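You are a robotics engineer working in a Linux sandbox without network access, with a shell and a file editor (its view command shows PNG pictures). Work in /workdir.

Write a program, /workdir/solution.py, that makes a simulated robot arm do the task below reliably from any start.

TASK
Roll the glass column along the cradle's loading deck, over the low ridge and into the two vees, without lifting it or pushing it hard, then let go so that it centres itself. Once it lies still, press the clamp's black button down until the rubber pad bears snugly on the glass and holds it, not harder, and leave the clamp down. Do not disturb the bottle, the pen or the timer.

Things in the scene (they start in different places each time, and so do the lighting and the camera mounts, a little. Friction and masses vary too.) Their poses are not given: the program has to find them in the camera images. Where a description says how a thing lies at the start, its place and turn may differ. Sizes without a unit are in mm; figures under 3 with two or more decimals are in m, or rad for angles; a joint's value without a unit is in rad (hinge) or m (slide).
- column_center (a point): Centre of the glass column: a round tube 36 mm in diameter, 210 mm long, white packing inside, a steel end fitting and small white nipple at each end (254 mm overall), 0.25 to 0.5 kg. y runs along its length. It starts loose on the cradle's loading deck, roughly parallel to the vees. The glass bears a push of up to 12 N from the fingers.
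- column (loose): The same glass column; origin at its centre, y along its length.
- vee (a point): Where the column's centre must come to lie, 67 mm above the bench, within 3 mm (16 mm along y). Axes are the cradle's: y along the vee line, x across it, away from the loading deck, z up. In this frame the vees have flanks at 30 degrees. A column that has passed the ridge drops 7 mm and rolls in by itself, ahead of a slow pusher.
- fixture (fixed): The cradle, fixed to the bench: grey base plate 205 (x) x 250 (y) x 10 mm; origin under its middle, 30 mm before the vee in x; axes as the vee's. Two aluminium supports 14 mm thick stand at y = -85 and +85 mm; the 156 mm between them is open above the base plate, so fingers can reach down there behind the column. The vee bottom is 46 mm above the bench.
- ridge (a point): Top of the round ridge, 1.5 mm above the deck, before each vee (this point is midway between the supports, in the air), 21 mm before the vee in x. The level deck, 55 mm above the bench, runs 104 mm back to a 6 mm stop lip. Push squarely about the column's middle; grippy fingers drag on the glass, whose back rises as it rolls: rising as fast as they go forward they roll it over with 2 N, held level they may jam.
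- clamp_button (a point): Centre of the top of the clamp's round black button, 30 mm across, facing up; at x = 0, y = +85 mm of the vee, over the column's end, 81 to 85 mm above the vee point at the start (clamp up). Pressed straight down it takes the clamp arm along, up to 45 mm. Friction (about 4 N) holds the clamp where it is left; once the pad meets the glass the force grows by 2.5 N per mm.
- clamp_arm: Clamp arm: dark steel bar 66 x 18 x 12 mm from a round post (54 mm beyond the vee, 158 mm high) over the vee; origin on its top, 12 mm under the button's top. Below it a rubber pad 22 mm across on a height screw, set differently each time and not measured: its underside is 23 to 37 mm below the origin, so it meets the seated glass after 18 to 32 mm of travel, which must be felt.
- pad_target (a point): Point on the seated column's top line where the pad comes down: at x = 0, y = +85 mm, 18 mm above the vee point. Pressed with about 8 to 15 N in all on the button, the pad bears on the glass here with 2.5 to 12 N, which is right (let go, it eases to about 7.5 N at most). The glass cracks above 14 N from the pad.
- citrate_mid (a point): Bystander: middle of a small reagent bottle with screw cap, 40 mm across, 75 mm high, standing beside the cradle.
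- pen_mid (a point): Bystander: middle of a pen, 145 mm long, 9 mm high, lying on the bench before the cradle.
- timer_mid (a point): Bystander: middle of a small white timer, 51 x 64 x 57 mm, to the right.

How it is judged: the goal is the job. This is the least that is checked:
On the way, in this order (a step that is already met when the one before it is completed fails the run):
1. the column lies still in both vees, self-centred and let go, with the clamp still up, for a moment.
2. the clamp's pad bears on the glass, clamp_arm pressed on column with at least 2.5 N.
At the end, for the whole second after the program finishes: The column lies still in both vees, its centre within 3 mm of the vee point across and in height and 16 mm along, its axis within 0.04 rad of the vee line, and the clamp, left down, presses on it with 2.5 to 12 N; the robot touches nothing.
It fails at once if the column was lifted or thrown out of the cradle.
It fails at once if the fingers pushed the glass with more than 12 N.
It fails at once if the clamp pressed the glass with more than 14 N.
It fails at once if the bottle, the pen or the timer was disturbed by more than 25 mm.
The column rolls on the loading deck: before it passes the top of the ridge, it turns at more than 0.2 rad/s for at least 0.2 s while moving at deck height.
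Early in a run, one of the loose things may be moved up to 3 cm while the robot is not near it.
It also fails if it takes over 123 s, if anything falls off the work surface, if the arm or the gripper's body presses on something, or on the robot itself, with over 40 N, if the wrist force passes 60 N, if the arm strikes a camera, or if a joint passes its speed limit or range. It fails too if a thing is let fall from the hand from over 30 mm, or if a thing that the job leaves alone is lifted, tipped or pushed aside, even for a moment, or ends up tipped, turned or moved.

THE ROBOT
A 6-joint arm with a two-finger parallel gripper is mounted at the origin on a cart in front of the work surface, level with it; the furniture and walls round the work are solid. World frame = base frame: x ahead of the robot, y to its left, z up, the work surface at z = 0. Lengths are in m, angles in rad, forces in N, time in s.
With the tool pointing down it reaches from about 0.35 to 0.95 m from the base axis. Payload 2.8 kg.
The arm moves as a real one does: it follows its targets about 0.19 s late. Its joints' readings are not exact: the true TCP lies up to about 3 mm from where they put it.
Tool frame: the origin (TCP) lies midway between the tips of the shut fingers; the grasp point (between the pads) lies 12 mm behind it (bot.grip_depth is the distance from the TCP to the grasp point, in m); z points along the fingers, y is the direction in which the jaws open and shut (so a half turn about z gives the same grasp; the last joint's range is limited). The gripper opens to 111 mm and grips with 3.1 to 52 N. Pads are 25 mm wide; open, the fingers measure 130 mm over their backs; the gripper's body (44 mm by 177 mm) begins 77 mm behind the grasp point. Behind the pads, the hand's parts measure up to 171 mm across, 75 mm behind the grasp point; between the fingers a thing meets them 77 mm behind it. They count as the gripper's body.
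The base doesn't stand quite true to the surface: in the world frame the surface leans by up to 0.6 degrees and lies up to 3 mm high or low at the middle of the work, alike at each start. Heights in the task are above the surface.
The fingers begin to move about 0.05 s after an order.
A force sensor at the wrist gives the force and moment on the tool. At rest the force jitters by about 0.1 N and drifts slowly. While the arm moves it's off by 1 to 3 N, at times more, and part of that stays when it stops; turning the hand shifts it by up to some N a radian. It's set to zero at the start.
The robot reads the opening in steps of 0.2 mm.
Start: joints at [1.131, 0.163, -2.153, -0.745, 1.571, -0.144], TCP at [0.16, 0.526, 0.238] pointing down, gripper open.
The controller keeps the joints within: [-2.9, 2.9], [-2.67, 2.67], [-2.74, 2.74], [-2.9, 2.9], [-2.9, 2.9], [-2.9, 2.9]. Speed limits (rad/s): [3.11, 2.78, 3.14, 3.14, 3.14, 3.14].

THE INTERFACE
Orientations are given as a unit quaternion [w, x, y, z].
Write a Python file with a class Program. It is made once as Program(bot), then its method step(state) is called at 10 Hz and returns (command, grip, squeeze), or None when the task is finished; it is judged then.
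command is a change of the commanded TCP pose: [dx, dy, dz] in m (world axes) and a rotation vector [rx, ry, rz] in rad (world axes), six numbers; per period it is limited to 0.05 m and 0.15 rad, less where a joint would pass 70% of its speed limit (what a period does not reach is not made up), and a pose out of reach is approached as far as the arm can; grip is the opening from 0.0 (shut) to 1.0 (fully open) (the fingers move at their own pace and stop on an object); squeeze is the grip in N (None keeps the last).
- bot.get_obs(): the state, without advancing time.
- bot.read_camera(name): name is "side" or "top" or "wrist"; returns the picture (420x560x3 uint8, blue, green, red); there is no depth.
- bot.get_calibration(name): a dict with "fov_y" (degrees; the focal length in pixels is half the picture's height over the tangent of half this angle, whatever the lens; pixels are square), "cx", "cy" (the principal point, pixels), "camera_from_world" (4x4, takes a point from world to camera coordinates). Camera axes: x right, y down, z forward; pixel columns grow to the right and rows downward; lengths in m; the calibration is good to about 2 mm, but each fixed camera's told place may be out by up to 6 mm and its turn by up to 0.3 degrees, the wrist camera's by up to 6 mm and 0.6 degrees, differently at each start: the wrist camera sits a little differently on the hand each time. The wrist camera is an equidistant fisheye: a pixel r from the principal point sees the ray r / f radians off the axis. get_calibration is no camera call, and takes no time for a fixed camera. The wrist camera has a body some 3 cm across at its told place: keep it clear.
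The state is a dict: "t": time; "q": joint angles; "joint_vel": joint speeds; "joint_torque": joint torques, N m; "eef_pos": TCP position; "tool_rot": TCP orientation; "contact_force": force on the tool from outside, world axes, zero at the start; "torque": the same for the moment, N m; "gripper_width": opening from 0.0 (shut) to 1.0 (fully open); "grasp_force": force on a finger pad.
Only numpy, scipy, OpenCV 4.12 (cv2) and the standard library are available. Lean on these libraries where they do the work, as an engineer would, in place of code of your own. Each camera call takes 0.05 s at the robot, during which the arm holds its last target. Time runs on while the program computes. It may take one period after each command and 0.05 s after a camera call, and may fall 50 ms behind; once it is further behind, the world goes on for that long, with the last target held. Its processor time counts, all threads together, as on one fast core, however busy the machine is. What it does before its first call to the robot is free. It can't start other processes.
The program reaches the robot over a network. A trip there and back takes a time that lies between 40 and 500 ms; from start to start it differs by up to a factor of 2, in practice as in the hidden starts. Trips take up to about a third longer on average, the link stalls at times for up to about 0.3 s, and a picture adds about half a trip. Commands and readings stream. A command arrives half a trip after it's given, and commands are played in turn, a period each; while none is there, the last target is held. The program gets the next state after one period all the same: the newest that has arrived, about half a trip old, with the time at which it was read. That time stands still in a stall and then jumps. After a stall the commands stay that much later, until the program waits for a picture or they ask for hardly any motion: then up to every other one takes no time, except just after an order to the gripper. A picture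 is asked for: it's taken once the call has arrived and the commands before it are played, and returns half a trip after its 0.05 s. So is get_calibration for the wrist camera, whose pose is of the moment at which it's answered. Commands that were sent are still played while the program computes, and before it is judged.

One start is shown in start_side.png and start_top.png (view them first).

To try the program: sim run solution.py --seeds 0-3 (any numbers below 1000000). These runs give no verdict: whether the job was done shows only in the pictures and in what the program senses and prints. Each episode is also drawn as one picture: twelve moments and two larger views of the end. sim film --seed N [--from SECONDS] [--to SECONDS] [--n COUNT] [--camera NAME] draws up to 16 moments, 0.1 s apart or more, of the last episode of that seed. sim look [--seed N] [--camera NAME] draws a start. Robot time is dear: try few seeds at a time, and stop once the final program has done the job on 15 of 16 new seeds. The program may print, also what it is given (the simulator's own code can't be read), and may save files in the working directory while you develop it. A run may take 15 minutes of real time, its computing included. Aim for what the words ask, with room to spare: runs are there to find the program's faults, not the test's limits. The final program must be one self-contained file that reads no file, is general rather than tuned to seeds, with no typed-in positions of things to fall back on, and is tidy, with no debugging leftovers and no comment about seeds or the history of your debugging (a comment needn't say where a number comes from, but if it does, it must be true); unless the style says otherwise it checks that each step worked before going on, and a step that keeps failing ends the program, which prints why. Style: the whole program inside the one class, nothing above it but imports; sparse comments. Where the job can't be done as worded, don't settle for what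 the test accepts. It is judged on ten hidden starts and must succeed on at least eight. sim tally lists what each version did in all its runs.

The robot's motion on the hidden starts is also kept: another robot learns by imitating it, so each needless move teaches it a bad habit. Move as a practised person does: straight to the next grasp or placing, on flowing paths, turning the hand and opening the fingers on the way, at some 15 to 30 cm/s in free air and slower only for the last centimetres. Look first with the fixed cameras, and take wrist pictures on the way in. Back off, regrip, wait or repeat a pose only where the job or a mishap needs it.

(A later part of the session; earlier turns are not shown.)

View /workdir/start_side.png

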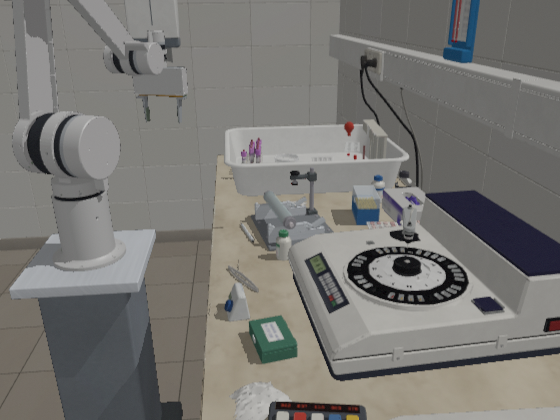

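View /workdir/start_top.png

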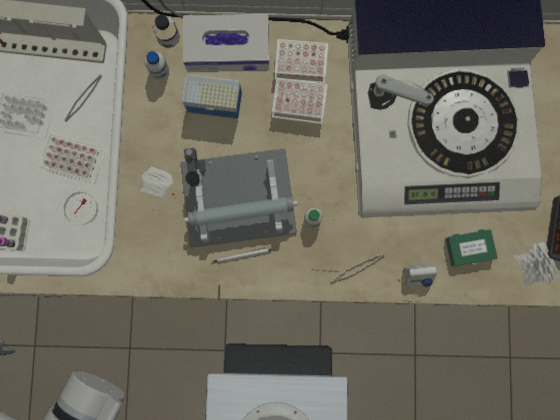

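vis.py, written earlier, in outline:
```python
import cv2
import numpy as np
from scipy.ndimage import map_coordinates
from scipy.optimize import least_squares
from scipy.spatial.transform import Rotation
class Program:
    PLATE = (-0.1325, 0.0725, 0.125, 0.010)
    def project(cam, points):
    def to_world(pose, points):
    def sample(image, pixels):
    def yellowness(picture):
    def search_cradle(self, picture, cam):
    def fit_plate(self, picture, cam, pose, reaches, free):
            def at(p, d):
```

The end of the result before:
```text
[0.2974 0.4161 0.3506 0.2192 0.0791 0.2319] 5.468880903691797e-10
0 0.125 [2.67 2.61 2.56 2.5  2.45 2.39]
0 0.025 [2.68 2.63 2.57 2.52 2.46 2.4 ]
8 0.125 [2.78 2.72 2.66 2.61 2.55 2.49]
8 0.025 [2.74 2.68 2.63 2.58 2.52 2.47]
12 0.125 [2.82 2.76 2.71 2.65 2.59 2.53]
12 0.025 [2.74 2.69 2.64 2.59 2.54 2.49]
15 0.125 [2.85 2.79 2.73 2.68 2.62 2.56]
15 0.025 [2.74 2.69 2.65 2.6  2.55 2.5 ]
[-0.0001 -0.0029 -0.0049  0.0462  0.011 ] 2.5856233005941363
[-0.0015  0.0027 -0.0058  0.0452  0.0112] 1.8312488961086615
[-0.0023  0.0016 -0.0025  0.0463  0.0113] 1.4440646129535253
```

```bash
cd /workdir; cat > t4.py <<'E'
from vis import *
import pickle,glob
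P=Program(); out=[]
for f in sorted(glob.glob('data/h_*')):
    d=pickle.load(open(f,'rb'));im=d['hover']['wrist'][0]
    b,g,r=cv2.split(np.log(cv2.GaussianBlur(im.astype(np.float32),(0,0),.7)+8))
    a=np.clip(128+700*(g-(r+b)/2),0,255).astype(np.uint8); c=np.clip(128+700*(g-r),0,255).astype(np.uint8)
    out.append(np.hstack([x[150:350,95:465] for x in (im,cv2.merge([a]*3),cv2.merge([c]*3))]))
cv2.imwrite('a.png',cv2.resize(np.vstack(out),None,fx=1.75,fy=1.75,interpolation=cv2.INTER_CUBIC))
E
python3 t4.py
```

View /workdir/a.png

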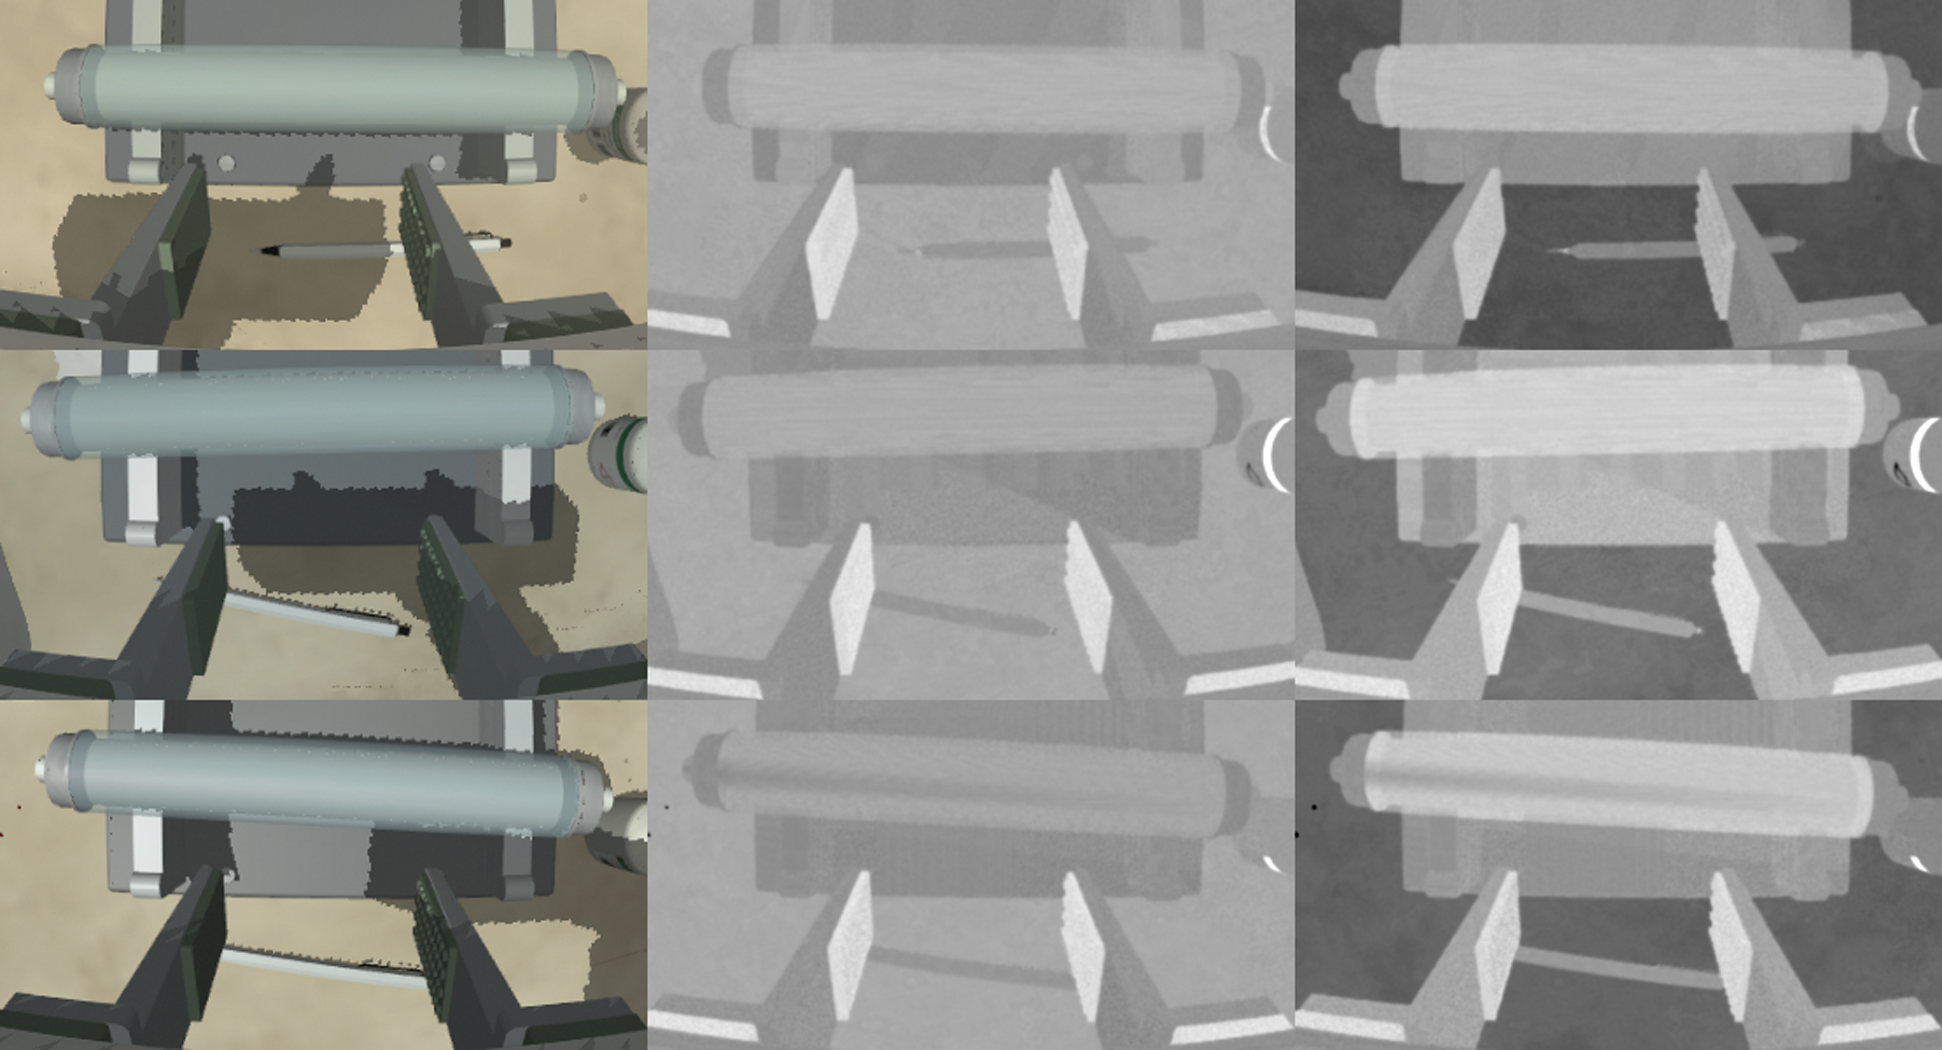

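```bash
cd /workdir; cat > solution.py <<'E'
import cv2
import numpy as np
from scipy.ndimage import gaussian_filter1d, map_coordinates
from scipy.optimize import least_squares
from scipy.spatial.transform import Rotation


class Program:
    """Rolls the column into the vees with two fingers, then presses the clamp down by feel.

    The cradle pose is [x, y, z, yaw] of the point on the bench under the vee.
    A hand pose is [x, y, z, yaw, lean, opening]; lean tips the fingertips forward.
    """

    class Failure(Exception):
        pass

    PERIOD = 0.1

    # Cradle frame, metres.
    PLATE_BACK, PLATE_FRONT, PLATE_HALF, PLATE_TOP = -0.1325, 0.0725, 0.125, 0.010
    RADIUS, GLASS_HALF = 0.018, 0.105
    DECK_Z, SEAT_Z, RIDGE_X, LIP_X = 0.073, 0.067, -0.021, -0.107
    BUTTON_Y, BUTTON_Z = 0.085, 0.150
    PAD_TOUCH_Z = (0.120, 0.134)

    # Hand, metres.
    STROKE, FINGER_HALF = 0.111, 0.0125
    PAD_HALF, PAD_LENGTH, PAD_THICK = 0.0115, 0.046, 0.0035
    PUSH_OPENING = 0.55

    PUSH_LIMIT, PRESS_FORCE, CLAMP_STIFFNESS = 8.0, 11.5, 2500.0

    def __init__(self, bot):
        self.bot = bot
        self.script = self.job()

    def step(self, state):
        self.state = state
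        try:
            return next(self.script, None)
        except self.Failure as reason:
            print(f"Stopped: {reason}")
            return None

    # ---- the job ----

    def job(self):
        tool = self.tool_matrix(self.state)
        self.hand = np.r_[tool[:3, 3], np.arctan2(tool[1, 0], tool[0, 0]), 0, self.state["gripper_width"]]
        self.wrist = dict(self.bot.get_calibration("wrist"), fisheye=True)
        self.mount = self.wrist["camera_from_world"] @ tool
        column = self.survey()
        for _ in range(3):
            column = yield from self.approach(column)
            yield from self.roll(column)
            column = yield from self.inspect()
            if abs(column[0]) < 0.005 and abs(column[2]) < 0.04:
                break
        else:
            raise self.Failure("the column would not roll into the vees")
        if abs(column[1]) > 0.016:
            raise self.Failure("the column lies too far along the vees to be clamped")
        yield from self.press()
        print("Column seated and clamped.")

    def survey(self):
        cam = self.bot.get_calibration("top")
        for _ in range(3):
            picture = self.bot.read_camera("top")
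            score, self.cradle = self.search_cradle(picture, cam)
            if score > 0.6:
                self.cradle, _ = self.fit_plate(picture, cam, (6, 3), free=[0, 1, 3])
                return self.find_column(picture, cam)[0]
        raise self.Failure("the top camera does not show the cradle")

    def approach(self, column):
        """Flies to just behind and above the column and measures it and the cradle from there."""
        hover = self.pushing_pose(column[0] - 0.008, column[1], 0.045)
        hover[2] = self.cradle[2] + 0.125
        yield from self.glide([(hover, 0.28)], blend=0.2)
        for _ in range(3):
            picture, tool = yield from self.wrist_picture()
            shift, pads_seen = self.fit_pads(picture)
            mount = self.mount.copy()
            mount[:3, 3] += mount[:3, :3] @ shift
            cam = dict(self.wrist, camera_from_world=mount @ np.linalg.inv(tool))
            cradle, plate_seen = self.fit_plate(picture, cam, (24, 9, 4), free=[0, 1, 2, 3])
            if pads_seen > 0.5 and plate_seen > 0.45:
                self.mount, self.cradle = mount, cradle
                column, contrast = self.find_column(picture, cam)
                if contrast > 0.05:
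                    return column
        raise self.Failure("the wrist camera does not show the fingers, cradle and column clearly")

    def roll(self, column):
        """Pushes while rising with the glass, then carries on up and over to the button."""
        x, y, slope = column
        start = x - 0.04 * abs(slope)
        foot, crest = self.RIDGE_X - 0.010, self.RIDGE_X + 0.003
        depth = min(0.050, 0.004 + crest - start)
        low = self.pushing_pose(start - 0.007, y, depth)
        clear = self.pushing_pose(start - 0.007, y, -0.028)
        clear[:2] = low[:2]
        end = self.pushing_pose(self.RIDGE_X + 0.010, y, 0.0)
        above = self.pose(0, self.BUTTON_Y, self.BUTTON_Z + 0.020)
        rise = self.pose(-0.045, y, 0.125, opening=0.3)
        over = self.pose(-0.035, 0.045, self.BUTTON_Z + 0.028)
        path = [(low + [0, 0, 0.012, 0, 0, 0], 0.15), (low, 0.06), (self.pushing_pose(start, y, depth), 0.03)]
        if start < foot:
            path.append((self.pushing_pose(foot, y, 0.004 + crest - foot), 0.045))
        path += [(self.pushing_pose(crest, y, 0.004), 0.04), (end, 0.04), (rise, 0.16), (over, 0.18), (above, 0.12)]
        if not (yield from self.glide(path, blend=0.1, limit=self.PUSH_LIMIT)):
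            back = self.hand - np.r_[0.015 * np.cos(self.cradle[3]), 0.015 * np.sin(self.cradle[3]), 0, 0, 0, 0]
            up = np.r_[back[:2], over[2], back[3:]]
            yield from self.glide([(back, 0.1), (up, 0.15), (above, 0.15)], blend=0.1)

    def inspect(self):
        for _ in range(3):
            picture, tool = yield from self.wrist_picture()
            cam = dict(self.wrist, camera_from_world=self.mount @ np.linalg.inv(tool))
            column, contrast = self.find_column(picture, cam)
            if contrast > 0.05:
                return column
        raise self.Failure("the wrist camera does not show the column after the push")

    def press(self):
        """Lowers the clamp, never commanding further than the wanted force could need."""
        zero = self.state["contact_force"][2]
        offset = self.state["eef_pos"][2] - self.hand[2]
        lowest, highest = self.cradle[2] + np.array(self.PAD_TOUCH_Z)
        free = self.pose(0, self.BUTTON_Y, self.PAD_TOUCH_Z[1] + 0.003)
        yield from self.glide([(self.pose(0, self.BUTTON_Y, self.BUTTON_Z + 0.004), 0.06), (free, 0.025)], blend=0.1)
        held = 0
        for _ in range(200):
            force = self.state["contact_force"][2] - zero
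            height = self.state["eef_pos"][2] - offset
            held = held + 1 if force > self.PRESS_FORCE - 1.5 else 0
            if held == 3 or height < lowest - 0.010:
                break
            wanted = height - (self.PRESS_FORCE - force) / self.CLAMP_STIFFNESS
            yield self.command(self.hand - [0, 0, np.clip(self.hand[2] - wanted, 0, 0.0005), 0, 0, 0])
        yield from self.glide([(self.hand + [0, 0, 0.004, 0, 0, 0], 0.02),
                               (self.pose(0, self.BUTTON_Y, self.BUTTON_Z + 0.040), 0.15)], blend=0.1)
        if held < 3 or height > highest + 0.003:
            raise self.Failure(f"the pad was not felt on the glass ({force:.1f} N on the button)")

    # ---- motion ----

    def pose(self, x, y, z, lean=0.0, opening=0.0):
        return np.r_[self.to_world(self.cradle, [x, y, z]), self.cradle[3], lean, opening]

    def pushing_pose(self, x, y, depth):
        """The fingers' edges touch a column at x on the deck, depth above their tips."""
        # Leaning the hand folds the elbow further, so it leans less near the base.
        lean = np.interp(np.hypot(*self.cradle[:2]), [0.53, 0.59], [0, 0.21])
        reach = self.RADIUS + self.FINGER_HALF
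        sin, cos = np.sin(lean), np.cos(lean)
        return self.pose(x - reach * cos + depth * sin, y, self.DECK_Z - reach * sin - depth * cos, lean, self.PUSH_OPENING)

    def command(self, hand):
        old, new = (Rotation.from_euler("ZY", [h[3], -h[4]]) for h in (self.hand, hand))
        change = np.r_[hand[:3] - self.hand[:3], (new * old.inv()).as_rotvec()]
        self.hand = hand
        return change, float(np.clip(hand[5], 0, 1)), 15.0

    def glide(self, legs, blend, limit=np.inf):
        """Follows (pose, speed) legs with rounded corners; False if the force passed the limit."""
        poses = np.array([self.hand] + [pose for pose, _ in legs])
        lengths = np.linalg.norm(np.diff(poses[:, :5], axis=0) * [1, 1, 1, 0.2, 0.2], axis=1)
        times = np.r_[0, np.cumsum(lengths / [speed for _, speed in legs])]
        fine = self.PERIOD / 10
        clock = np.arange(-2.5 * blend, times[-1] + 2.5 * blend + self.PERIOD, fine)
        track = np.column_stack([np.interp(clock, times, values) for values in poses.T])
        track = gaussian_filter1d(track, blend / fine, axis=0, mode="nearest", truncate=2.5)
        zero = self.state["contact_force"]
        for hand in track[10::10]:
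            if np.linalg.norm(self.state["contact_force"] - zero) > limit:
                return False
            yield self.command(hand)
        return True

    # ---- vision ----

    def wrist_picture(self):
        for _ in range(2):
            yield self.command(self.hand)
        picture = self.bot.read_camera("wrist")
        self.state = self.bot.get_obs()
        return picture, self.tool_matrix(self.state)

    @staticmethod
    def tool_matrix(state):
        matrix = np.eye(4)
        matrix[:3, :3] = Rotation.from_quat(np.roll(state["tool_rot"], -1)).as_matrix()
        matrix[:3, 3] = state["eef_pos"]
        return matrix

    @staticmethod
    def to_world(frame, points):
        return np.asarray(points) @ Rotation.from_euler("z", frame[3]).as_matrix().T + frame[:3]

    @staticmethod
    def project(cam, points):
        matrix = cam["camera_from_world"]
        p = points @ matrix[:3, :3].T + matrix[:3, 3]
        focal = 210 / np.tan(np.radians(cam["fov_y"]) / 2)
        if cam.get("fisheye"):
            r = np.hypot(p[..., 0], p[..., 1]) + 1e-12
            scale = np.arctan2(r, p[..., 2]) / r
        else:
            scale = 1 / p[..., 2]
        return focal * p[..., :2] * scale[..., None] + [cam["cx"], cam["cy"]]

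    @staticmethod
    def sample(image, pixels):
        uv = pixels.astype(np.float32)
        return cv2.remap(image, uv[..., 0], uv[..., 1], cv2.INTER_LINEAR, borderMode=cv2.BORDER_REPLICATE)

    @staticmethod
    def cue(picture, blue, green, red):
        """A mix of log colours; shadows cancel when the weights sum to zero."""
        return np.log(cv2.GaussianBlur(picture.astype(np.float32), (0, 0), 0.8) + 8) @ np.float32([blue, green, red])

    def search_cradle(self, picture, cam):
        """Matches the grey plate on the yellower, brighter bench over the arm's reach."""
        cell, rim = 0.004, 5
        u, v = np.meshgrid(*[np.arange(-0.4, 0.4, cell)] * 2, indexing="ij")
        grid = np.dstack([u, v, np.full_like(u, self.PLATE_TOP)])
        cue = self.cue(picture, -0.9, 0.55, 0.55)
        size = round((self.PLATE_FRONT - self.PLATE_BACK) / cell), round(2 * self.PLATE_HALF / cell)
        template = np.pad(np.zeros(size, np.float32), rim, constant_values=1)
        to_vee = (rim - 0.5) * cell + np.array([-self.PLATE_BACK, self.PLATE_HALF])
        matches = []
        for yaw in np.radians(np.arange(-45, 46, 3)):
            frame = np.array([0.65, 0, 0, yaw])
            view = self.sample(cue, self.project(cam, self.to_world(frame, grid)))
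            _, score, _, (j, i) = cv2.minMaxLoc(cv2.matchTemplate(view, template, cv2.TM_CCOEFF_NORMED))
            matches.append((score, np.r_[self.to_world(frame, np.r_[grid[i, j, :2] + to_vee, 0]), yaw]))
        return max(matches, key=lambda match: match[0])

    @staticmethod
    def outline(corners, count):
        """Points along the sides of a polygon, each paired with one a little further on."""
        sides = np.roll(corners, -1, axis=0) - corners
        share = np.linspace(0.08, 0.92, count)[:, None, None]
        return np.stack([(corners + (share + ahead) * sides).reshape(-1, 3) for ahead in (0, 0.01)])

    @staticmethod
    def directions(pairs):
        along = pairs[1] - pairs[0]
        along /= np.linalg.norm(along, axis=1, keepdims=True)
        return along, along[:, ::-1] * [1, -1]

    def fit_edges(self, cue, draw, values, reaches):
        """Fits an outline, clockwise in the picture, to where the cue rises outwards."""
        for reach in reaches:
            pairs = draw(values)
            along, outward = self.directions(pairs)
            offsets = np.arange(-reach, reach + 0.1, 0.25)
            rays = pairs[0][:, None] + offsets[:, None] * outward[:, None]
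            rise = sum(self.sample(cue, rays + (a * along + outward)[:, None])
                       - self.sample(cue, rays + (a * along - outward)[:, None]) for a in (-1.5, 0, 1.5))
            hits = pairs[0] + offsets[rise.argmax(axis=1), None] * outward
            strong = rise.max(axis=1) > 0.35 * np.percentile(rise.max(axis=1), 75)
            fit = least_squares(lambda v: ((draw(v)[0] - hits) * outward).sum(axis=1)[strong], values,
                                loss="cauchy", f_scale=reach / 5, x_scale=0.01)
            values = fit.x
        return values, np.sum(np.abs(fit.fun) < 1.2) / len(hits)

    def fit_plate(self, picture, cam, reaches, free):
        back, front, half = self.PLATE_BACK, self.PLATE_FRONT, self.PLATE_HALF
        corners = [[x, y, self.PLATE_TOP] for x, y in ((back, half), (front, half), (front, -half), (back, -half))]
        points = self.outline(np.array(corners), 40)
        cradle = self.cradle.copy()

        def draw(values):
            cradle[free] = values
            return self.project(cam, self.to_world(cradle, points))

        cradle[free], seen = self.fit_edges(self.cue(picture, -1, 0.5, 0.5), draw, cradle[free], reaches)
        return cradle, seen

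    def fit_pads(self, picture):
        """How far the green pads lie from where the camera's mount says they should."""
        w, length = self.PAD_HALF, self.PAD_LENGTH
        inner = self.state["gripper_width"] * self.STROKE / 2
        outer = inner + self.PAD_THICK
        left = np.array([[w, -outer, 0], [w, -inner, 0], [-w, -inner, 0],
                         [-w, -inner, -length], [-w, -outer, -length], [w, -outer, -length]])
        points = np.hstack([self.outline(left, 12), self.outline(left[::-1] * [1, -1, 1], 12)])
        cam = dict(self.wrist, camera_from_world=self.mount)
        cue = self.cue(picture, 0.5, -1, 0.5)
        return self.fit_edges(cue, lambda shift: self.project(cam, points + shift), np.zeros(3), (20, 10, 5, 3))

    def find_column(self, picture, cam):
        """Returns the column's [x, y, dx/dy] in the cradle frame, and its outline's contrast."""
        def look(cue, x, y, z):
            points = np.stack(np.broadcast_arrays(x, y, z), axis=-1)
            return self.sample(cue, self.project(cam, self.to_world(self.cradle, points)))

        def centre_height(x):
            return np.interp(x, [self.RIDGE_X, 0], [self.DECK_Z, self.SEAT_Z])

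        eye = np.linalg.inv(cam["camera_from_world"])[:3, 3] - self.cradle[:3]
        eye = Rotation.from_euler("z", -self.cradle[3]).apply(eye)
        cell = 0.0005
        xs, ys = np.arange(self.LIP_X - 0.012, 0.02, cell)[:, None], np.linspace(-0.055, 0.055, 23)
        zs = centre_height(xs)
        bearing = np.arctan2(eye[2] - zs, eye[0] - xs)
        spread = np.arccos(self.RADIUS / np.hypot(eye[2] - zs, eye[0] - xs))
        cue = self.cue(picture, -0.5, 3.0, -1.5)
        slopes = np.arange(-0.15, 0.151, 0.005)
        rows = np.arange(len(xs))[:, None, None] + slopes[:, None] * ys / cell
        lines = np.broadcast_arrays(rows, np.arange(len(ys)))
        sides = []
        for angle in (bearing - spread, bearing + spread):
            inside, outside = (look(cue, xs + r * np.cos(angle), ys, zs + r * np.sin(angle))
                               for r in (self.RADIUS - 0.003, self.RADIUS + 0.002))
            sides.append(map_coordinates(inside - outside, lines, order=1).mean(axis=2).clip(0))
        contrast = np.sqrt(sides[0] * sides[1])
        i, j = np.unravel_index(contrast.argmax(), contrast.shape)
        x, slope = xs[i, 0], slopes[j]

        # The glass is greener than the steel fittings at its ends.
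        tint = self.cue(picture, 0, 1, -1)
        shifts, across = np.arange(-0.035, 0.035, cell)[:, None], np.linspace(-0.006, 0.006, 5)
        ends = 0
        for side in (-1, 1):
            for sign in (-1, 1):
                y = shifts + side * (self.GLASS_HALF + sign * 0.003)
                ends = ends - sign * look(tint, x + slope * y + across, y, centre_height(x) + self.RADIUS).mean(axis=1)
        y = shifts[ends.argmax(), 0]
        return np.array([x + slope * y, y, slope]), contrast[i, j]
E
cat > t5.py <<'E'
from solution import *
import pickle,glob,time
np.set_printoptions(precision=4,suppress=True)
P=Program(None)
for f in sorted(glob.glob('data/h_*')):
    d=pickle.load(open(f,'rb')); t=time.process_time()
    s,P.cradle=P.search_cradle(*d['top']); P.cradle,q=P.fit_plate(*d['top'],(6,3),[0,1,3]); print('top',s,q,P.cradle,P.find_column(*d['top']),time.process_time()-t)
    im,cam,st=d['hover']['wrist']; P.wrist=dict(cam,fisheye=True); P.mount=cam['camera_from_world']@P.tool_matrix(st); P.state=st;t=time.process_time()
    sh,q=P.fit_pads(im); print(' pads',sh,q); P.mount[:3,3]+=P.mount[:3,:3]@sh
    for tag in('hover','button'):
        im,cam,st=d[tag]['wrist']; cam=dict(P.wrist,camera_from_world=P.mount@np.linalg.inv(P.tool_matrix(st)))
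        c,q=P.fit_plate(im,cam,(24,9,4),[0,1,2,3])
        if tag=='hover':P.cradle=c
        print(' ',tag,c,q,P.find_column(im,cam),time.process_time()-t)
cam=d['top'][1]
for k in range(10,34):
    im=cv2.imread(f'looks/{k}.png'); s,P.cradle=P.search_cradle(im,cam); P.cradle,q=P.fit_plate(im,cam,(6,3),[0,1,2,3]); print(k,round(s,2),q,P.cradle,*P.find_column(im,cam))
E
python3 t5.py
```

```text
top 0.8768218159675598 0.93125 [0.5918 0.1402 0.     0.266 ] (array([-0.08  , -0.0025,  0.01  ]), np.float32(0.3519809)) 0.08921593900000002
 pads [-0.0026 -0.0037 -0.0018] 0.8125
  hover [ 0.5969  0.1297 -0.0054  0.2659] 0.75625 (array([-0.0795, -0.0015,  0.01  ]), np.float32(0.3451584)) 0.04861500699999999
  button [ 0.5976  0.1297 -0.0044  0.2655] 0.6375 (array([-0.0833,  0.0215,  0.01  ]), np.float32(0.2600226)) 0.08659913600000002
top 0.8192475438117981 0.84375 [ 0.5759  0.1706  0.     -0.2918] (array([-0.0627,  0.008 , -0.03  ]), np.float32(0.20965639)) 0.0838956839999998
 pads [-0.0037  0.0024 -0.0023] 0.6944444444444444
  hover [ 0.5732  0.1681 -0.0045 -0.2922] 0.675 (array([-0.0648,  0.009 , -0.03  ]), np.float32(0.31714582)) 0.04872287700000011
  button [ 0.5731  0.1689 -0.0064 -0.2909] 0.73125 (array([-0.0648, -0.009 , -0.02  ]), np.float32(0.5549094)) 0.08340031400000014
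top 0.8543665409088135 0.94375 [ 0.6096  0.0343  0.     -0.2476] (array([-0.0704,  0.0055,  0.02  ]), np.float32(0.14653933)) 0.085053995
 pads [-0.0044  0.0011 -0.    ] 0.8194444444444444
  hover [ 0.604   0.0278 -0.0044 -0.2562] 0.70625 (array([-0.0728,  0.0055,  0.045 ]), np.float32(0.52119434)) 0.04850518699999995
  button [ 0.604   0.0286 -0.003  -0.256 ] 0.73125 (array([-0.0048,  0.0295,  0.04  ]), np.float32(0.27246094)) 0.08583454599999985
10 0.92 0.93125 [ 0.5859  0.0196 -0.0111 -0.2139] [-0.0727 -0.0085 -0.03  ] 0.19152896
11 0.82 0.94375 [ 0.5541  0.0089  0.0097 -0.3206] [-0.0841  0.0095  0.04  ] 0.5022019
12 0.9 0.95625 [ 0.5492  0.0703 -0.0156 -0.2502] [-0.0782  0.007   0.04  ] 0.17409664
13 0.83 0.86875 [ 0.6456  0.166   0.0191 -0.1521] [-0.089  0.01   0.05 ] 0.23174444
14 0.85 0.9375 [0.5125 0.1562 0.0139 0.2111] [-0.0675  0.0015 -0.025 ] 0.23623466
15 0.83 0.8375 [ 0.5424  0.1793  0.0163 -0.2948] [-0.0721 -0.0295  0.02  ] 0.1472181
16 0.85 0.9125 [ 0.5762  0.1333 -0.0134 -0.1185] [-0.07   0.011 -0.045] 0.13061605
17 0.85 0.93125 [ 0.5924  0.1317  0.0273 -0.0895] [-0.085  -0.0025 -0.01  ] 0.21508534
18 0.87 0.9125 [ 0.6066  0.103  -0.0181 -0.2716] [-0.0575  0.0035  0.    ] 0.24059364
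19 0.92 0.93125 [ 0.5877  0.1224 -0.0168 -0.2735] [-0.0795  0.005  -0.01  ] 0.18743262
20 0.83 0.91875 [0.5994 0.0912 0.0039 0.0037] [-0.0785 -0.0105 -0.045 ] 0.49134082
21 0.87 0.85625 [ 0.5934  0.1642 -0.0102 -0.2998] [-0.0691  0.0095  0.04  ] 0.25377613
22 0.85 0.8875 [ 0.5444  0.136  -0.0149  0.0481] [-0.0767  0.0305 -0.055 ] 0.13557014
23 0.79 0.85625 [ 0.65    0.1733 -0.0014 -0.2887] [-0.0683  0.0055  0.035 ] 0.3778421
24 0.78 0.93125 [ 0.6398  0.1169  0.0163 -0.0272] [-0.0729 -0.0195  0.045 ] 0.15588379
25 0.88 0.9625 [ 0.6003  0.0656  0.0002 -0.1282] [-0.0903 -0.008  -0.03  ] 0.28220618
26 0.88 0.9375 [ 0.501   0.1167 -0.0056  0.1019] [-0.0637 -0.021   0.035 ] 0.3127523
27 0.84 0.8625 [ 0.5899  0.1736 -0.0097 -0.1567] [-0.0609 -0.0265  0.035 ] 0.2665065
28 0.82 0.925 [ 0.5268  0.1372  0.0166 -0.2876] [-0.0872 -0.0265 -0.05  ] 0.19681937
29 0.86 0.9625 [ 0.5529  0.1359 -0.0043 -0.1723] [-0.0867 -0.0095  0.02  ] 0.22577037
30 0.89 0.93125 [ 0.5544  0.068  -0.007   0.0103] [-0.0642  0.007   0.04  ] 0.31344506
31 0.84 0.91875 [ 0.6125  0.0778 -0.0057 -0.0515] [-0.0663 -0.0115  0.03  ] 0.27479616
32 0.83 0.94375 [ 0.5968  0.1113 -0.0009 -0.1336] [-0.0674  0.024  -0.015 ] 0.23752096
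33 0.83 0.9125 [ 0.5698  0.1262 -0.0109 -0.169 ] [-0.0705 -0.0235  0.    ] 0.36496007
```

```bash
cd /workdir; cat > t6.py <<'E'
from solution import *
import pickle,glob,time
np.set_printoptions(precision=3,suppress=True)
P=Program(None)
cam=pickle.load(open('data/p_80868130.pkl','rb'))['top'][1]
for k in range(10,34):
    im=cv2.imread(f'looks/{k}.png'); s,P.cradle=P.search_cradle(im,cam); P.cradle,q=P.fit_plate(im,cam,(6,3),[0,1,2,3]); c,_=P.find_column(im,cam)
    def col(x,z,ys):
        X,Y=np.meshgrid(x,ys); v=P.sample(np.log(im.astype(np.float32)+8),P.project(cam,P.to_world(P.cradle,np.dstack([X,Y,X*0+z])))).reshape(-1,3)
        return np.array([np.median(v[:,1]),np.median(v[:,1]-v[:,2]),np.median(v[:,1]-v[:,0])])
    ys=np.linspace(-.05,.05,30)
    a=col(c[0]+np.linspace(-.012,.012,9),.073,ys); b=col(np.linspace(-.02,.04,20),.01,ys)
    print(k,a,b,a-b)
E
python3 t6.py
```

```text
10 [5.018 0.028 0.042] [ 4.731 -0.028  0.013] [0.287 0.056 0.029]
11 [5.002 0.102 0.052] [ 4.479  0.035 -0.021] [0.522 0.068 0.073]
12 [4.967 0.084 0.024] [4.713 0.069 0.027] [ 0.254  0.015 -0.003]
13 [4.916 0.104 0.043] [ 4.674  0.009 -0.009] [0.242 0.095 0.053]
14 [4.925 0.048 0.033] [4.65  0.024 0.01 ] [0.275 0.024 0.023]
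15 [4.964 0.009 0.025] [4.836 0.008 0.027] [ 0.128  0.001 -0.002]
16 [4.907 0.065 0.048] [4.791 0.054 0.046] [0.116 0.011 0.002]
17 [4.839 0.037 0.093] [ 4.619 -0.     0.096] [ 0.22   0.037 -0.003]
18 [4.96  0.093 0.066] [ 4.606 -0.022 -0.011] [0.354 0.115 0.077]
19 [4.898 0.081 0.034] [ 4.583 -0.002  0.026] [0.314 0.083 0.008]
20 [4.913 0.106 0.049] [4.445 0.017 0.017] [0.469 0.089 0.032]
21 [4.942 0.095 0.011] [4.677 0.022 0.03 ] [ 0.265  0.073 -0.019]
22 [4.967 0.048 0.054] [ 4.752 -0.024 -0.005] [0.215 0.073 0.059]
23 [4.82  0.046 0.067] [ 4.517 -0.028  0.054] [0.303 0.074 0.013]
24 [4.822 0.012 0.007] [ 4.808  0.018 -0.035] [ 0.014 -0.007  0.042]
25 [5.034 0.077 0.059] [ 4.714 -0.029  0.014] [0.32  0.107 0.045]
26 [4.988 0.077 0.019] [ 4.686  0.002 -0.028] [0.302 0.075 0.047]
27 [4.916 0.047 0.022] [4.683 0.038 0.005] [0.233 0.01  0.018]
28 [4.997 0.054 0.005] [ 4.792  0.058 -0.006] [ 0.205 -0.003  0.011]
29 [5.016 0.067 0.069] [ 4.602 -0.016  0.043] [0.415 0.083 0.026]
30 [4.932 0.068 0.02 ] [ 4.561  0.014 -0.015] [0.371 0.054 0.035]
31 [4.884 0.092 0.022] [ 4.844 -0.013  0.034] [ 0.041  0.105 -0.013]
32 [ 4.814  0.025 -0.001] [ 4.651  0.061 -0.023] [ 0.164 -0.036  0.022]
33 [4.998 0.026 0.014] [ 4.622  0.079 -0.035] [ 0.376 -0.053  0.049]
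```

```bash
cd /workdir; python3 - <<'E'
s=open('solution.py').read()
i=s.index('    def find_column')
s=s[:i]+'''    def find_column(self, picture, cam):
        """Returns the column's [x, y, dx/dy] in the cradle frame, and how clear its outline is (0 to 1)."""
        colours = np.log(cv2.GaussianBlur(picture.astype(np.float32), (0, 0), 0.7) + 8)

        def look(x, y, z):
            points = np.stack(np.broadcast_arrays(x, y, z), axis=-1)
            return self.sample(colours, self.project(cam, self.to_world(self.cradle, points)))

        def edge(difference):
            # Saturates, so that a faint unbroken edge beats a strong broken one such as a shadow's.
            size = np.linalg.norm(difference, axis=-1)
            return size**2 / (size**2 + 0.08**2)

        def centre_height(x):
            return np.interp(x, [self.RIDGE_X, 0], [self.DECK_Z, self.SEAT_Z])

        eye = np.linalg.inv(cam["camera_from_world"])[:3, 3] - self.cradle[:3]
        eye = Rotation.from_euler("z", -self.cradle[3]).apply(eye)
        cell = 0.0005
        xs, ys = np.arange(self.LIP_X - 0.008, 0.015, cell)[:, None], np.linspace(-0.096, 0.096, 49)
        zs = centre_height(xs)
        bearing = np.arctan2(eye[2] - zs, eye[0] - xs)
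        spread = np.arccos(self.RADIUS / np.hypot(eye[2] - zs, eye[0] - xs))
        slopes = np.arange(-0.15, 0.151, 0.005)
        rows = np.arange(len(xs))[:, None, None] + slopes[:, None] * ys / cell
        lines = np.broadcast_arrays(rows, np.arange(len(ys)))
        sides = []
        for angle in (bearing - spread, bearing + spread):
            inside, outside = (look(xs + r * np.cos(angle), ys, zs + r * np.sin(angle))
                               for r in (self.RADIUS - 0.0025, self.RADIUS + 0.001))
            sides.append(map_coordinates(edge(inside - outside), lines, order=1).mean(axis=2))
        clarity = np.sqrt(sides[0] * sides[1])
        i, j = np.unravel_index(clarity.argmax(), clarity.shape)
        x, slope = xs[i, 0], slopes[j]
        self.second = clarity[np.abs(xs[:,0]-x)>0.012].max()

        # Along its length, the steel fittings differ from the glass and from what lies beyond.
        shifts, across = np.arange(-0.035, 0.035, cell)[:, None], np.linspace(-0.006, 0.006, 5)
        ends = 0
        for end in (-self.FITTING_HALF, -self.GLASS_HALF, self.GLASS_HALF, self.FITTING_HALF):
            before, after = (look(x + slope * y + across, y, centre_height(x) + 0.016).mean(axis=1)
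                             for y in (shifts + end - 0.002, shifts + end + 0.002))
            ends = ends + edge(before - after)
        y = shifts[ends.argmax(), 0]
        return np.array([x + slope * y, y, slope]), clarity[i, j]
'''
s=s.replace("RADIUS, GLASS_HALF = 0.018, 0.105","RADIUS, GLASS_HALF, FITTING_HALF = 0.018, 0.105, 0.117")
open('solution.py','w').write(s)
E
sed -i 's/P.find_column(im,cam)/P.find_column(im,cam),round(P.second,2)/' t5.py; python3 t5.py
```

```text
top 0.8768218159675598 0.93125 [0.5918 0.1402 0.     0.266 ] (array([-0.0806, -0.0035,  0.02  ]), np.float32(0.8762414)) 0.12970123999999994
 pads [-0.0026 -0.0037 -0.0018] 0.8125
  hover [ 0.5969  0.1297 -0.0054  0.2659] 0.75625 (array([-0.0808, -0.018 ,  0.015 ]), np.float32(0.93016905)) 0.73 0.06927644300000013
  button [ 0.5976  0.1297 -0.0044  0.2655] 0.6375 (array([-0.0834, -0.027 ,  0.015 ]), np.float32(0.77800494)) 0.68 0.129058919
top 0.8192475438117981 0.84375 [ 0.5759  0.1706  0.     -0.2918] (array([-0.0632,  0.0095, -0.02  ]), np.float32(0.7719211)) 0.10701335199999984
 pads [-0.0037  0.0024 -0.0023] 0.6944444444444444
  hover [ 0.5732  0.1681 -0.0045 -0.2922] 0.675 (array([-0.0637,  0.0085, -0.025 ]), np.float32(0.9482506)) 0.67 0.07060927400000017
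  button [ 0.5731  0.1689 -0.0064 -0.2909] 0.73125 (array([-0.0653, -0.0345,  0.01  ]), np.float32(0.8484507)) 0.64 0.1285020590000001
top 0.8543665409088135 0.94375 [ 0.6096  0.0343  0.     -0.2476] (array([-0.0742, -0.0035,  0.055 ]), np.float32(0.8139921)) 0.1070226529999998
 pads [-0.0044  0.0011 -0.    ] 0.8194444444444444
  hover [ 0.604   0.0278 -0.0044 -0.2562] 0.70625 (array([-0.0716,  0.0065,  0.065 ]), np.float32(0.92439526)) 0.85 0.07064360400000003
  button [ 0.604   0.0286 -0.003  -0.256 ] 0.73125 (array([-0.0453, -0.035 ,  0.095 ]), np.float32(0.79548675)) 0.77 0.12799856799999998
10 0.92 0.93125 [ 0.5859  0.0196 -0.0111 -0.2139] [-0.0777  0.0075 -0.025 ] 0.80601317 0.55
11 0.82 0.94375 [ 0.5541  0.0089  0.0097 -0.3206] [-0.083  0.011  0.045] 0.90973747 0.58
12 0.9 0.95625 [ 0.5492  0.0703 -0.0156 -0.2502] [-0.0836 -0.004   0.03  ] 0.83683133 0.78
13 0.83 0.86875 [ 0.6456  0.166   0.0191 -0.1521] [-0.0935  0.0005  0.055 ] 0.7228402 0.58
14 0.85 0.9375 [0.5125 0.1562 0.0139 0.2111] [-0.066   0.0025 -0.02  ] 0.8490017 0.58
15 0.83 0.8375 [ 0.5424  0.1793  0.0163 -0.2948] [-0.0773 -0.0155  0.02  ] 0.76775205 0.76
16 0.85 0.9125 [ 0.5762  0.1333 -0.0134 -0.1185] [-0.0754 -0.008  -0.015 ] 0.69834584 0.67
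17 0.85 0.93125 [ 0.5924  0.1317  0.0273 -0.0895] [-0.0855 -0.0015  0.01  ] 0.7994961 0.74
18 0.87 0.9125 [ 0.6066  0.103  -0.0181 -0.2716] [-0.0551  0.004  -0.02  ] 0.73181736 0.45
19 0.92 0.93125 [ 0.5877  0.1224 -0.0168 -0.2735] [-0.083   0.0065  0.    ] 0.8324949 0.64
20 0.83 0.91875 [0.5994 0.0912 0.0039 0.0037] [-0.079 -0.011 -0.045] 0.9151792 0.66
21 0.87 0.85625 [ 0.5934  0.1642 -0.0102 -0.2998] [-0.0693  0.011   0.065 ] 0.83009 0.57
22 0.85 0.8875 [ 0.5444  0.136  -0.0149  0.0481] [-0.079   0.0005 -0.02  ] 0.8216 0.69
23 0.79 0.85625 [ 0.65    0.1733 -0.0014 -0.2887] [-0.0693  0.0055  0.035 ] 0.904958 0.57
24 0.78 0.93125 [ 0.6398  0.1169  0.0163 -0.0272] [-0.1006 -0.0285  0.04  ] 0.7686768 0.55
25 0.88 0.9625 [ 0.6003  0.0656  0.0002 -0.1282] [-0.0913 -0.006  -0.035 ] 0.6345886 0.57
26 0.88 0.9375 [ 0.501   0.1167 -0.0056  0.1019] [-0.0578 -0.0075  0.035 ] 0.82596475 0.44
27 0.84 0.8625 [ 0.5899  0.1736 -0.0097 -0.1567] [-0.0601 -0.005   0.03  ] 0.8631042 0.56
28 0.82 0.925 [ 0.5268  0.1372  0.0166 -0.2876] [-0.0894 -0.003  -0.03  ] 0.8169164 0.8
29 0.86 0.9625 [ 0.5529  0.1359 -0.0043 -0.1723] [-0.0868 -0.0195  0.015 ] 0.7114021 0.62
30 0.89 0.93125 [ 0.5544  0.068  -0.007   0.0103] [-0.0651 -0.0015  0.055 ] 0.867604 0.56
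31 0.84 0.91875 [ 0.6125  0.0778 -0.0057 -0.0515] [-0.094 -0.033  0.015] 0.883387 0.67
32 0.83 0.94375 [ 0.5968  0.1113 -0.0009 -0.1336] [-0.0675 -0.0015 -0.01  ] 0.78987515 0.55
33 0.83 0.9125 [ 0.5698  0.1262 -0.0109 -0.169 ] [-0.071   0.0015 -0.02  ] 0.92509204 0.8
```

```bash
cd /workdir; python3 - <<'E'
s=open('solution.py').read()
i=s.index('    def find_column')
s=s[:i]+'''    def find_column(self, picture, cam, left=0.085):
        """Returns the column's [x, y, dx/dy] in the cradle frame, and how clear it is.

        It is a band with two straight edges that is plain all along, for it hides the supports.
        Only the part right of y = left is used.
        """
        colours = np.log(cv2.GaussianBlur(picture.astype(np.float32), (0, 0), 0.7) + 8)
        eye = np.linalg.inv(cam["camera_from_world"])[:3, 3] - self.cradle[:3]
        eye = Rotation.from_euler("z", -self.cradle[3]).apply(eye)

        def surface(x, y, side, radius=self.RADIUS):
            """Colours on a column at x; side runs from -1 to 1 between its two silhouette lines."""
            z = np.interp(x, [self.RIDGE_X, 0], [self.DECK_Z, self.SEAT_Z])
            spread = np.arccos(self.RADIUS / np.hypot(eye[2] - z, eye[0] - x))
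            angle = np.arctan2(eye[2] - z, eye[0] - x) + side * spread
            points = np.stack(np.broadcast_arrays(x + radius * np.cos(angle), y, z + radius * np.sin(angle)), axis=-1)
            return self.sample(colours, self.project(cam, self.to_world(self.cradle, points)))

        cell = 0.001
        xs, ys = np.arange(self.LIP_X - 0.008, 0.015, cell)[:, None], np.arange(-0.085, left, 0.004)
        slopes = np.arange(-0.12, 0.121, 0.01)
        clarity = []
        for slope in slopes:
            x = xs + slope * ys
            rough = np.mean([np.abs(np.diff(surface(x, ys, side).mean(axis=2), axis=1)).mean(axis=1)
                             for side in (-0.5, -0.2, 0.2, 0.5)], axis=0)
            edges = [np.linalg.norm((surface(x, ys, side, self.RADIUS - 0.003)
                                     - surface(x, ys, side, self.RADIUS + 0.0015))[:, np.abs(ys) < 0.05].mean(axis=1), axis=1)
                     for side in (-1, 1)]
            clarity.append(np.sqrt(edges[0] * edges[1]) / (rough + 0.004))
        clarity = np.array(clarity)
        j, i = np.unravel_index(clarity.argmax(), clarity.shape)
        x, slope = xs[i, 0], slopes[j]
        self.second = clarity[:,np.abs(xs[:,0]-x)>0.012].max()

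        # The glass is greener than the steel fittings at its ends.
        shifts = np.arange(-0.03, 0.03, cell)[:, None]
        ends = 1
        for end in (-1, 1):
            inside, outside = (surface(x + slope * y, y, np.linspace(-0.3, 0.3, 7)).mean(axis=1) @ [-0.5, 1, -0.5]
                               for y in (shifts + end * (self.GLASS_HALF + d) for d in (-0.003, 0.003)))
            ends = ends * (inside - outside).clip(0.002, 0.06)
        y = shifts[ends.argmax(), 0]
        return np.array([x + slope * y, y, slope]), clarity[j, i]
'''
s=s.replace("RADIUS, GLASS_HALF, FITTING_HALF = 0.018, 0.105, 0.117","RADIUS, GLASS_HALF = 0.018, 0.105")
open('solution.py','w').write(s)
E
sed -i "s/print(' ',tag,c,q,P.find_column(im,cam)/print(' ',tag,c,q,P.find_column(im,cam,.085 if tag=='hover' else .045)/" t5.py; python3 t5.py
```

```text
top 0.8768218159675598 0.93125 [0.5918 0.1402 0.     0.266 ] (array([-0.08 , -0.002,  0.01 ]), np.float32(43.339806)) 0.20778957100000006
 pads [-0.0026 -0.0037 -0.0018] 0.8125
  hover [ 0.5969  0.1297 -0.0054  0.2659] 0.75625 (array([-0.08 , -0.001,  0.01 ]), np.float32(69.83525)) 4.92 0.1598634619999999
  button [ 0.5976  0.1297 -0.0044  0.2655] 0.6375 (array([-0.0829,  0.005 ,  0.01  ]), np.float32(47.26376)) 13.89 0.28207759599999993
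top 0.8192475438117981 0.84375 [ 0.5759  0.1706  0.     -0.2918] (array([-0.0662,  0.008 , -0.02  ]), np.float32(18.690285)) 0.20061511399999987
 pads [-0.0037  0.0024 -0.0023] 0.6944444444444444
  hover [ 0.5732  0.1681 -0.0045 -0.2922] 0.675 (array([-0.0641,  0.008 , -0.01  ]), np.float32(50.410366)) 3.82 0.16891685
  button [ 0.5731  0.1689 -0.0064 -0.2909] 0.73125 (array([-0.0648, -0.01  , -0.02  ]), np.float32(110.28254)) 9.58 0.2871671710000001
top 0.8543665409088135 0.94375 [ 0.6096  0.0343  0.     -0.2476] (array([-0.0727,  0.006 ,  0.05  ]), np.float32(17.345863)) 0.1966781019999999
 pads [-0.0044  0.0011 -0.    ] 0.8194444444444444
  hover [ 0.604   0.0278 -0.0044 -0.2562] 0.70625 (array([-0.0717,  0.006 ,  0.05  ]), np.float32(69.323814)) 5.13 0.16399604699999992
  button [ 0.604   0.0286 -0.003  -0.256 ] 0.73125 (array([-0.0726,  0.006 ,  0.07  ]), np.float32(39.683117)) 14.2 0.28019262599999983
10 0.92 0.93125 [ 0.5859  0.0196 -0.0111 -0.2139] [-0.0767 -0.009  -0.03  ] 22.376795 3.46
11 0.82 0.94375 [ 0.5541  0.0089  0.0097 -0.3206] [-0.0846  0.01    0.04  ] 66.63401 6.38
12 0.9 0.95625 [ 0.5492  0.0703 -0.0156 -0.2502] [-0.0787  0.007   0.04  ] 23.106585 4.05
13 0.83 0.86875 [ 0.6456  0.166   0.0191 -0.1521] [-0.0885  0.01    0.05  ] 14.107628 4.29
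14 0.85 0.9375 [0.5125 0.1562 0.0139 0.2111] [-0.067  0.001 -0.02 ] 33.3266 6.99
15 0.83 0.8375 [ 0.5424  0.1793  0.0163 -0.2948] [-0.0724 -0.021   0.02  ] 18.613571 5.59
16 0.85 0.9125 [ 0.5762  0.1333 -0.0134 -0.1185] [-0.0702 -0.021  -0.04  ] 14.053324 5.35
17 0.85 0.93125 [ 0.5924  0.1317  0.0273 -0.0895] [-0.085 -0.003 -0.01 ] 26.29445 7.55
18 0.87 0.9125 [ 0.6066  0.103  -0.0181 -0.2716] [-0.06   0.003 -0.   ] 14.092635 2.43
19 0.92 0.93125 [ 0.5877  0.1224 -0.0168 -0.2735] [-0.083  0.007 -0.   ] 21.907112 4.08
20 0.83 0.91875 [0.5994 0.0912 0.0039 0.0037] [-0.0784 -0.011  -0.05  ] 57.414207 7.09
21 0.87 0.85625 [ 0.5934  0.1642 -0.0102 -0.2998] [-0.0695  0.01    0.05  ] 27.432323 5.72
22 0.85 0.8875 [ 0.5444  0.136  -0.0149  0.0481] [-0.0783  0.009  -0.03  ] 20.304005 3.59
23 0.79 0.85625 [ 0.65    0.1733 -0.0014 -0.2887] [-0.0688  0.006   0.04  ] 49.489952 3.9
24 0.78 0.93125 [ 0.6398  0.1169  0.0163 -0.0272] [-0.072  0.026  0.04 ] 14.076101 5.76
25 0.88 0.9625 [ 0.6003  0.0656  0.0002 -0.1282] [-0.0908 -0.008  -0.03  ] 17.718235 7.54
26 0.88 0.9375 [ 0.501   0.1167 -0.0056  0.1019] [-0.0629  0.003   0.04  ] 27.724838 3.96
27 0.84 0.8625 [ 0.5899  0.1736 -0.0097 -0.1567] [-0.0605 -0.016   0.03  ] 38.123096 7.32
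28 0.82 0.925 [ 0.5268  0.1372  0.0166 -0.2876] [-0.0889 -0.003  -0.04  ] 28.62262 6.07
29 0.86 0.9625 [ 0.5529  0.1359 -0.0043 -0.1723] [-0.0862 -0.009   0.02  ] 17.077991 4.55
30 0.89 0.93125 [ 0.5544  0.068  -0.007   0.0103] [-0.0648  0.006   0.04  ] 40.58699 9.36
31 0.84 0.91875 [ 0.6125  0.0778 -0.0057 -0.0515] [-0.0673 -0.011   0.03  ] 20.084734 7.97
32 0.83 0.94375 [ 0.5968  0.1113 -0.0009 -0.1336] [-0.0669 -0.007  -0.02  ] 23.856533 3.09
33 0.83 0.9125 [ 0.5698  0.1262 -0.0109 -0.169 ] [-0.072 -0.001 -0.   ] 58.836445 6.05
```

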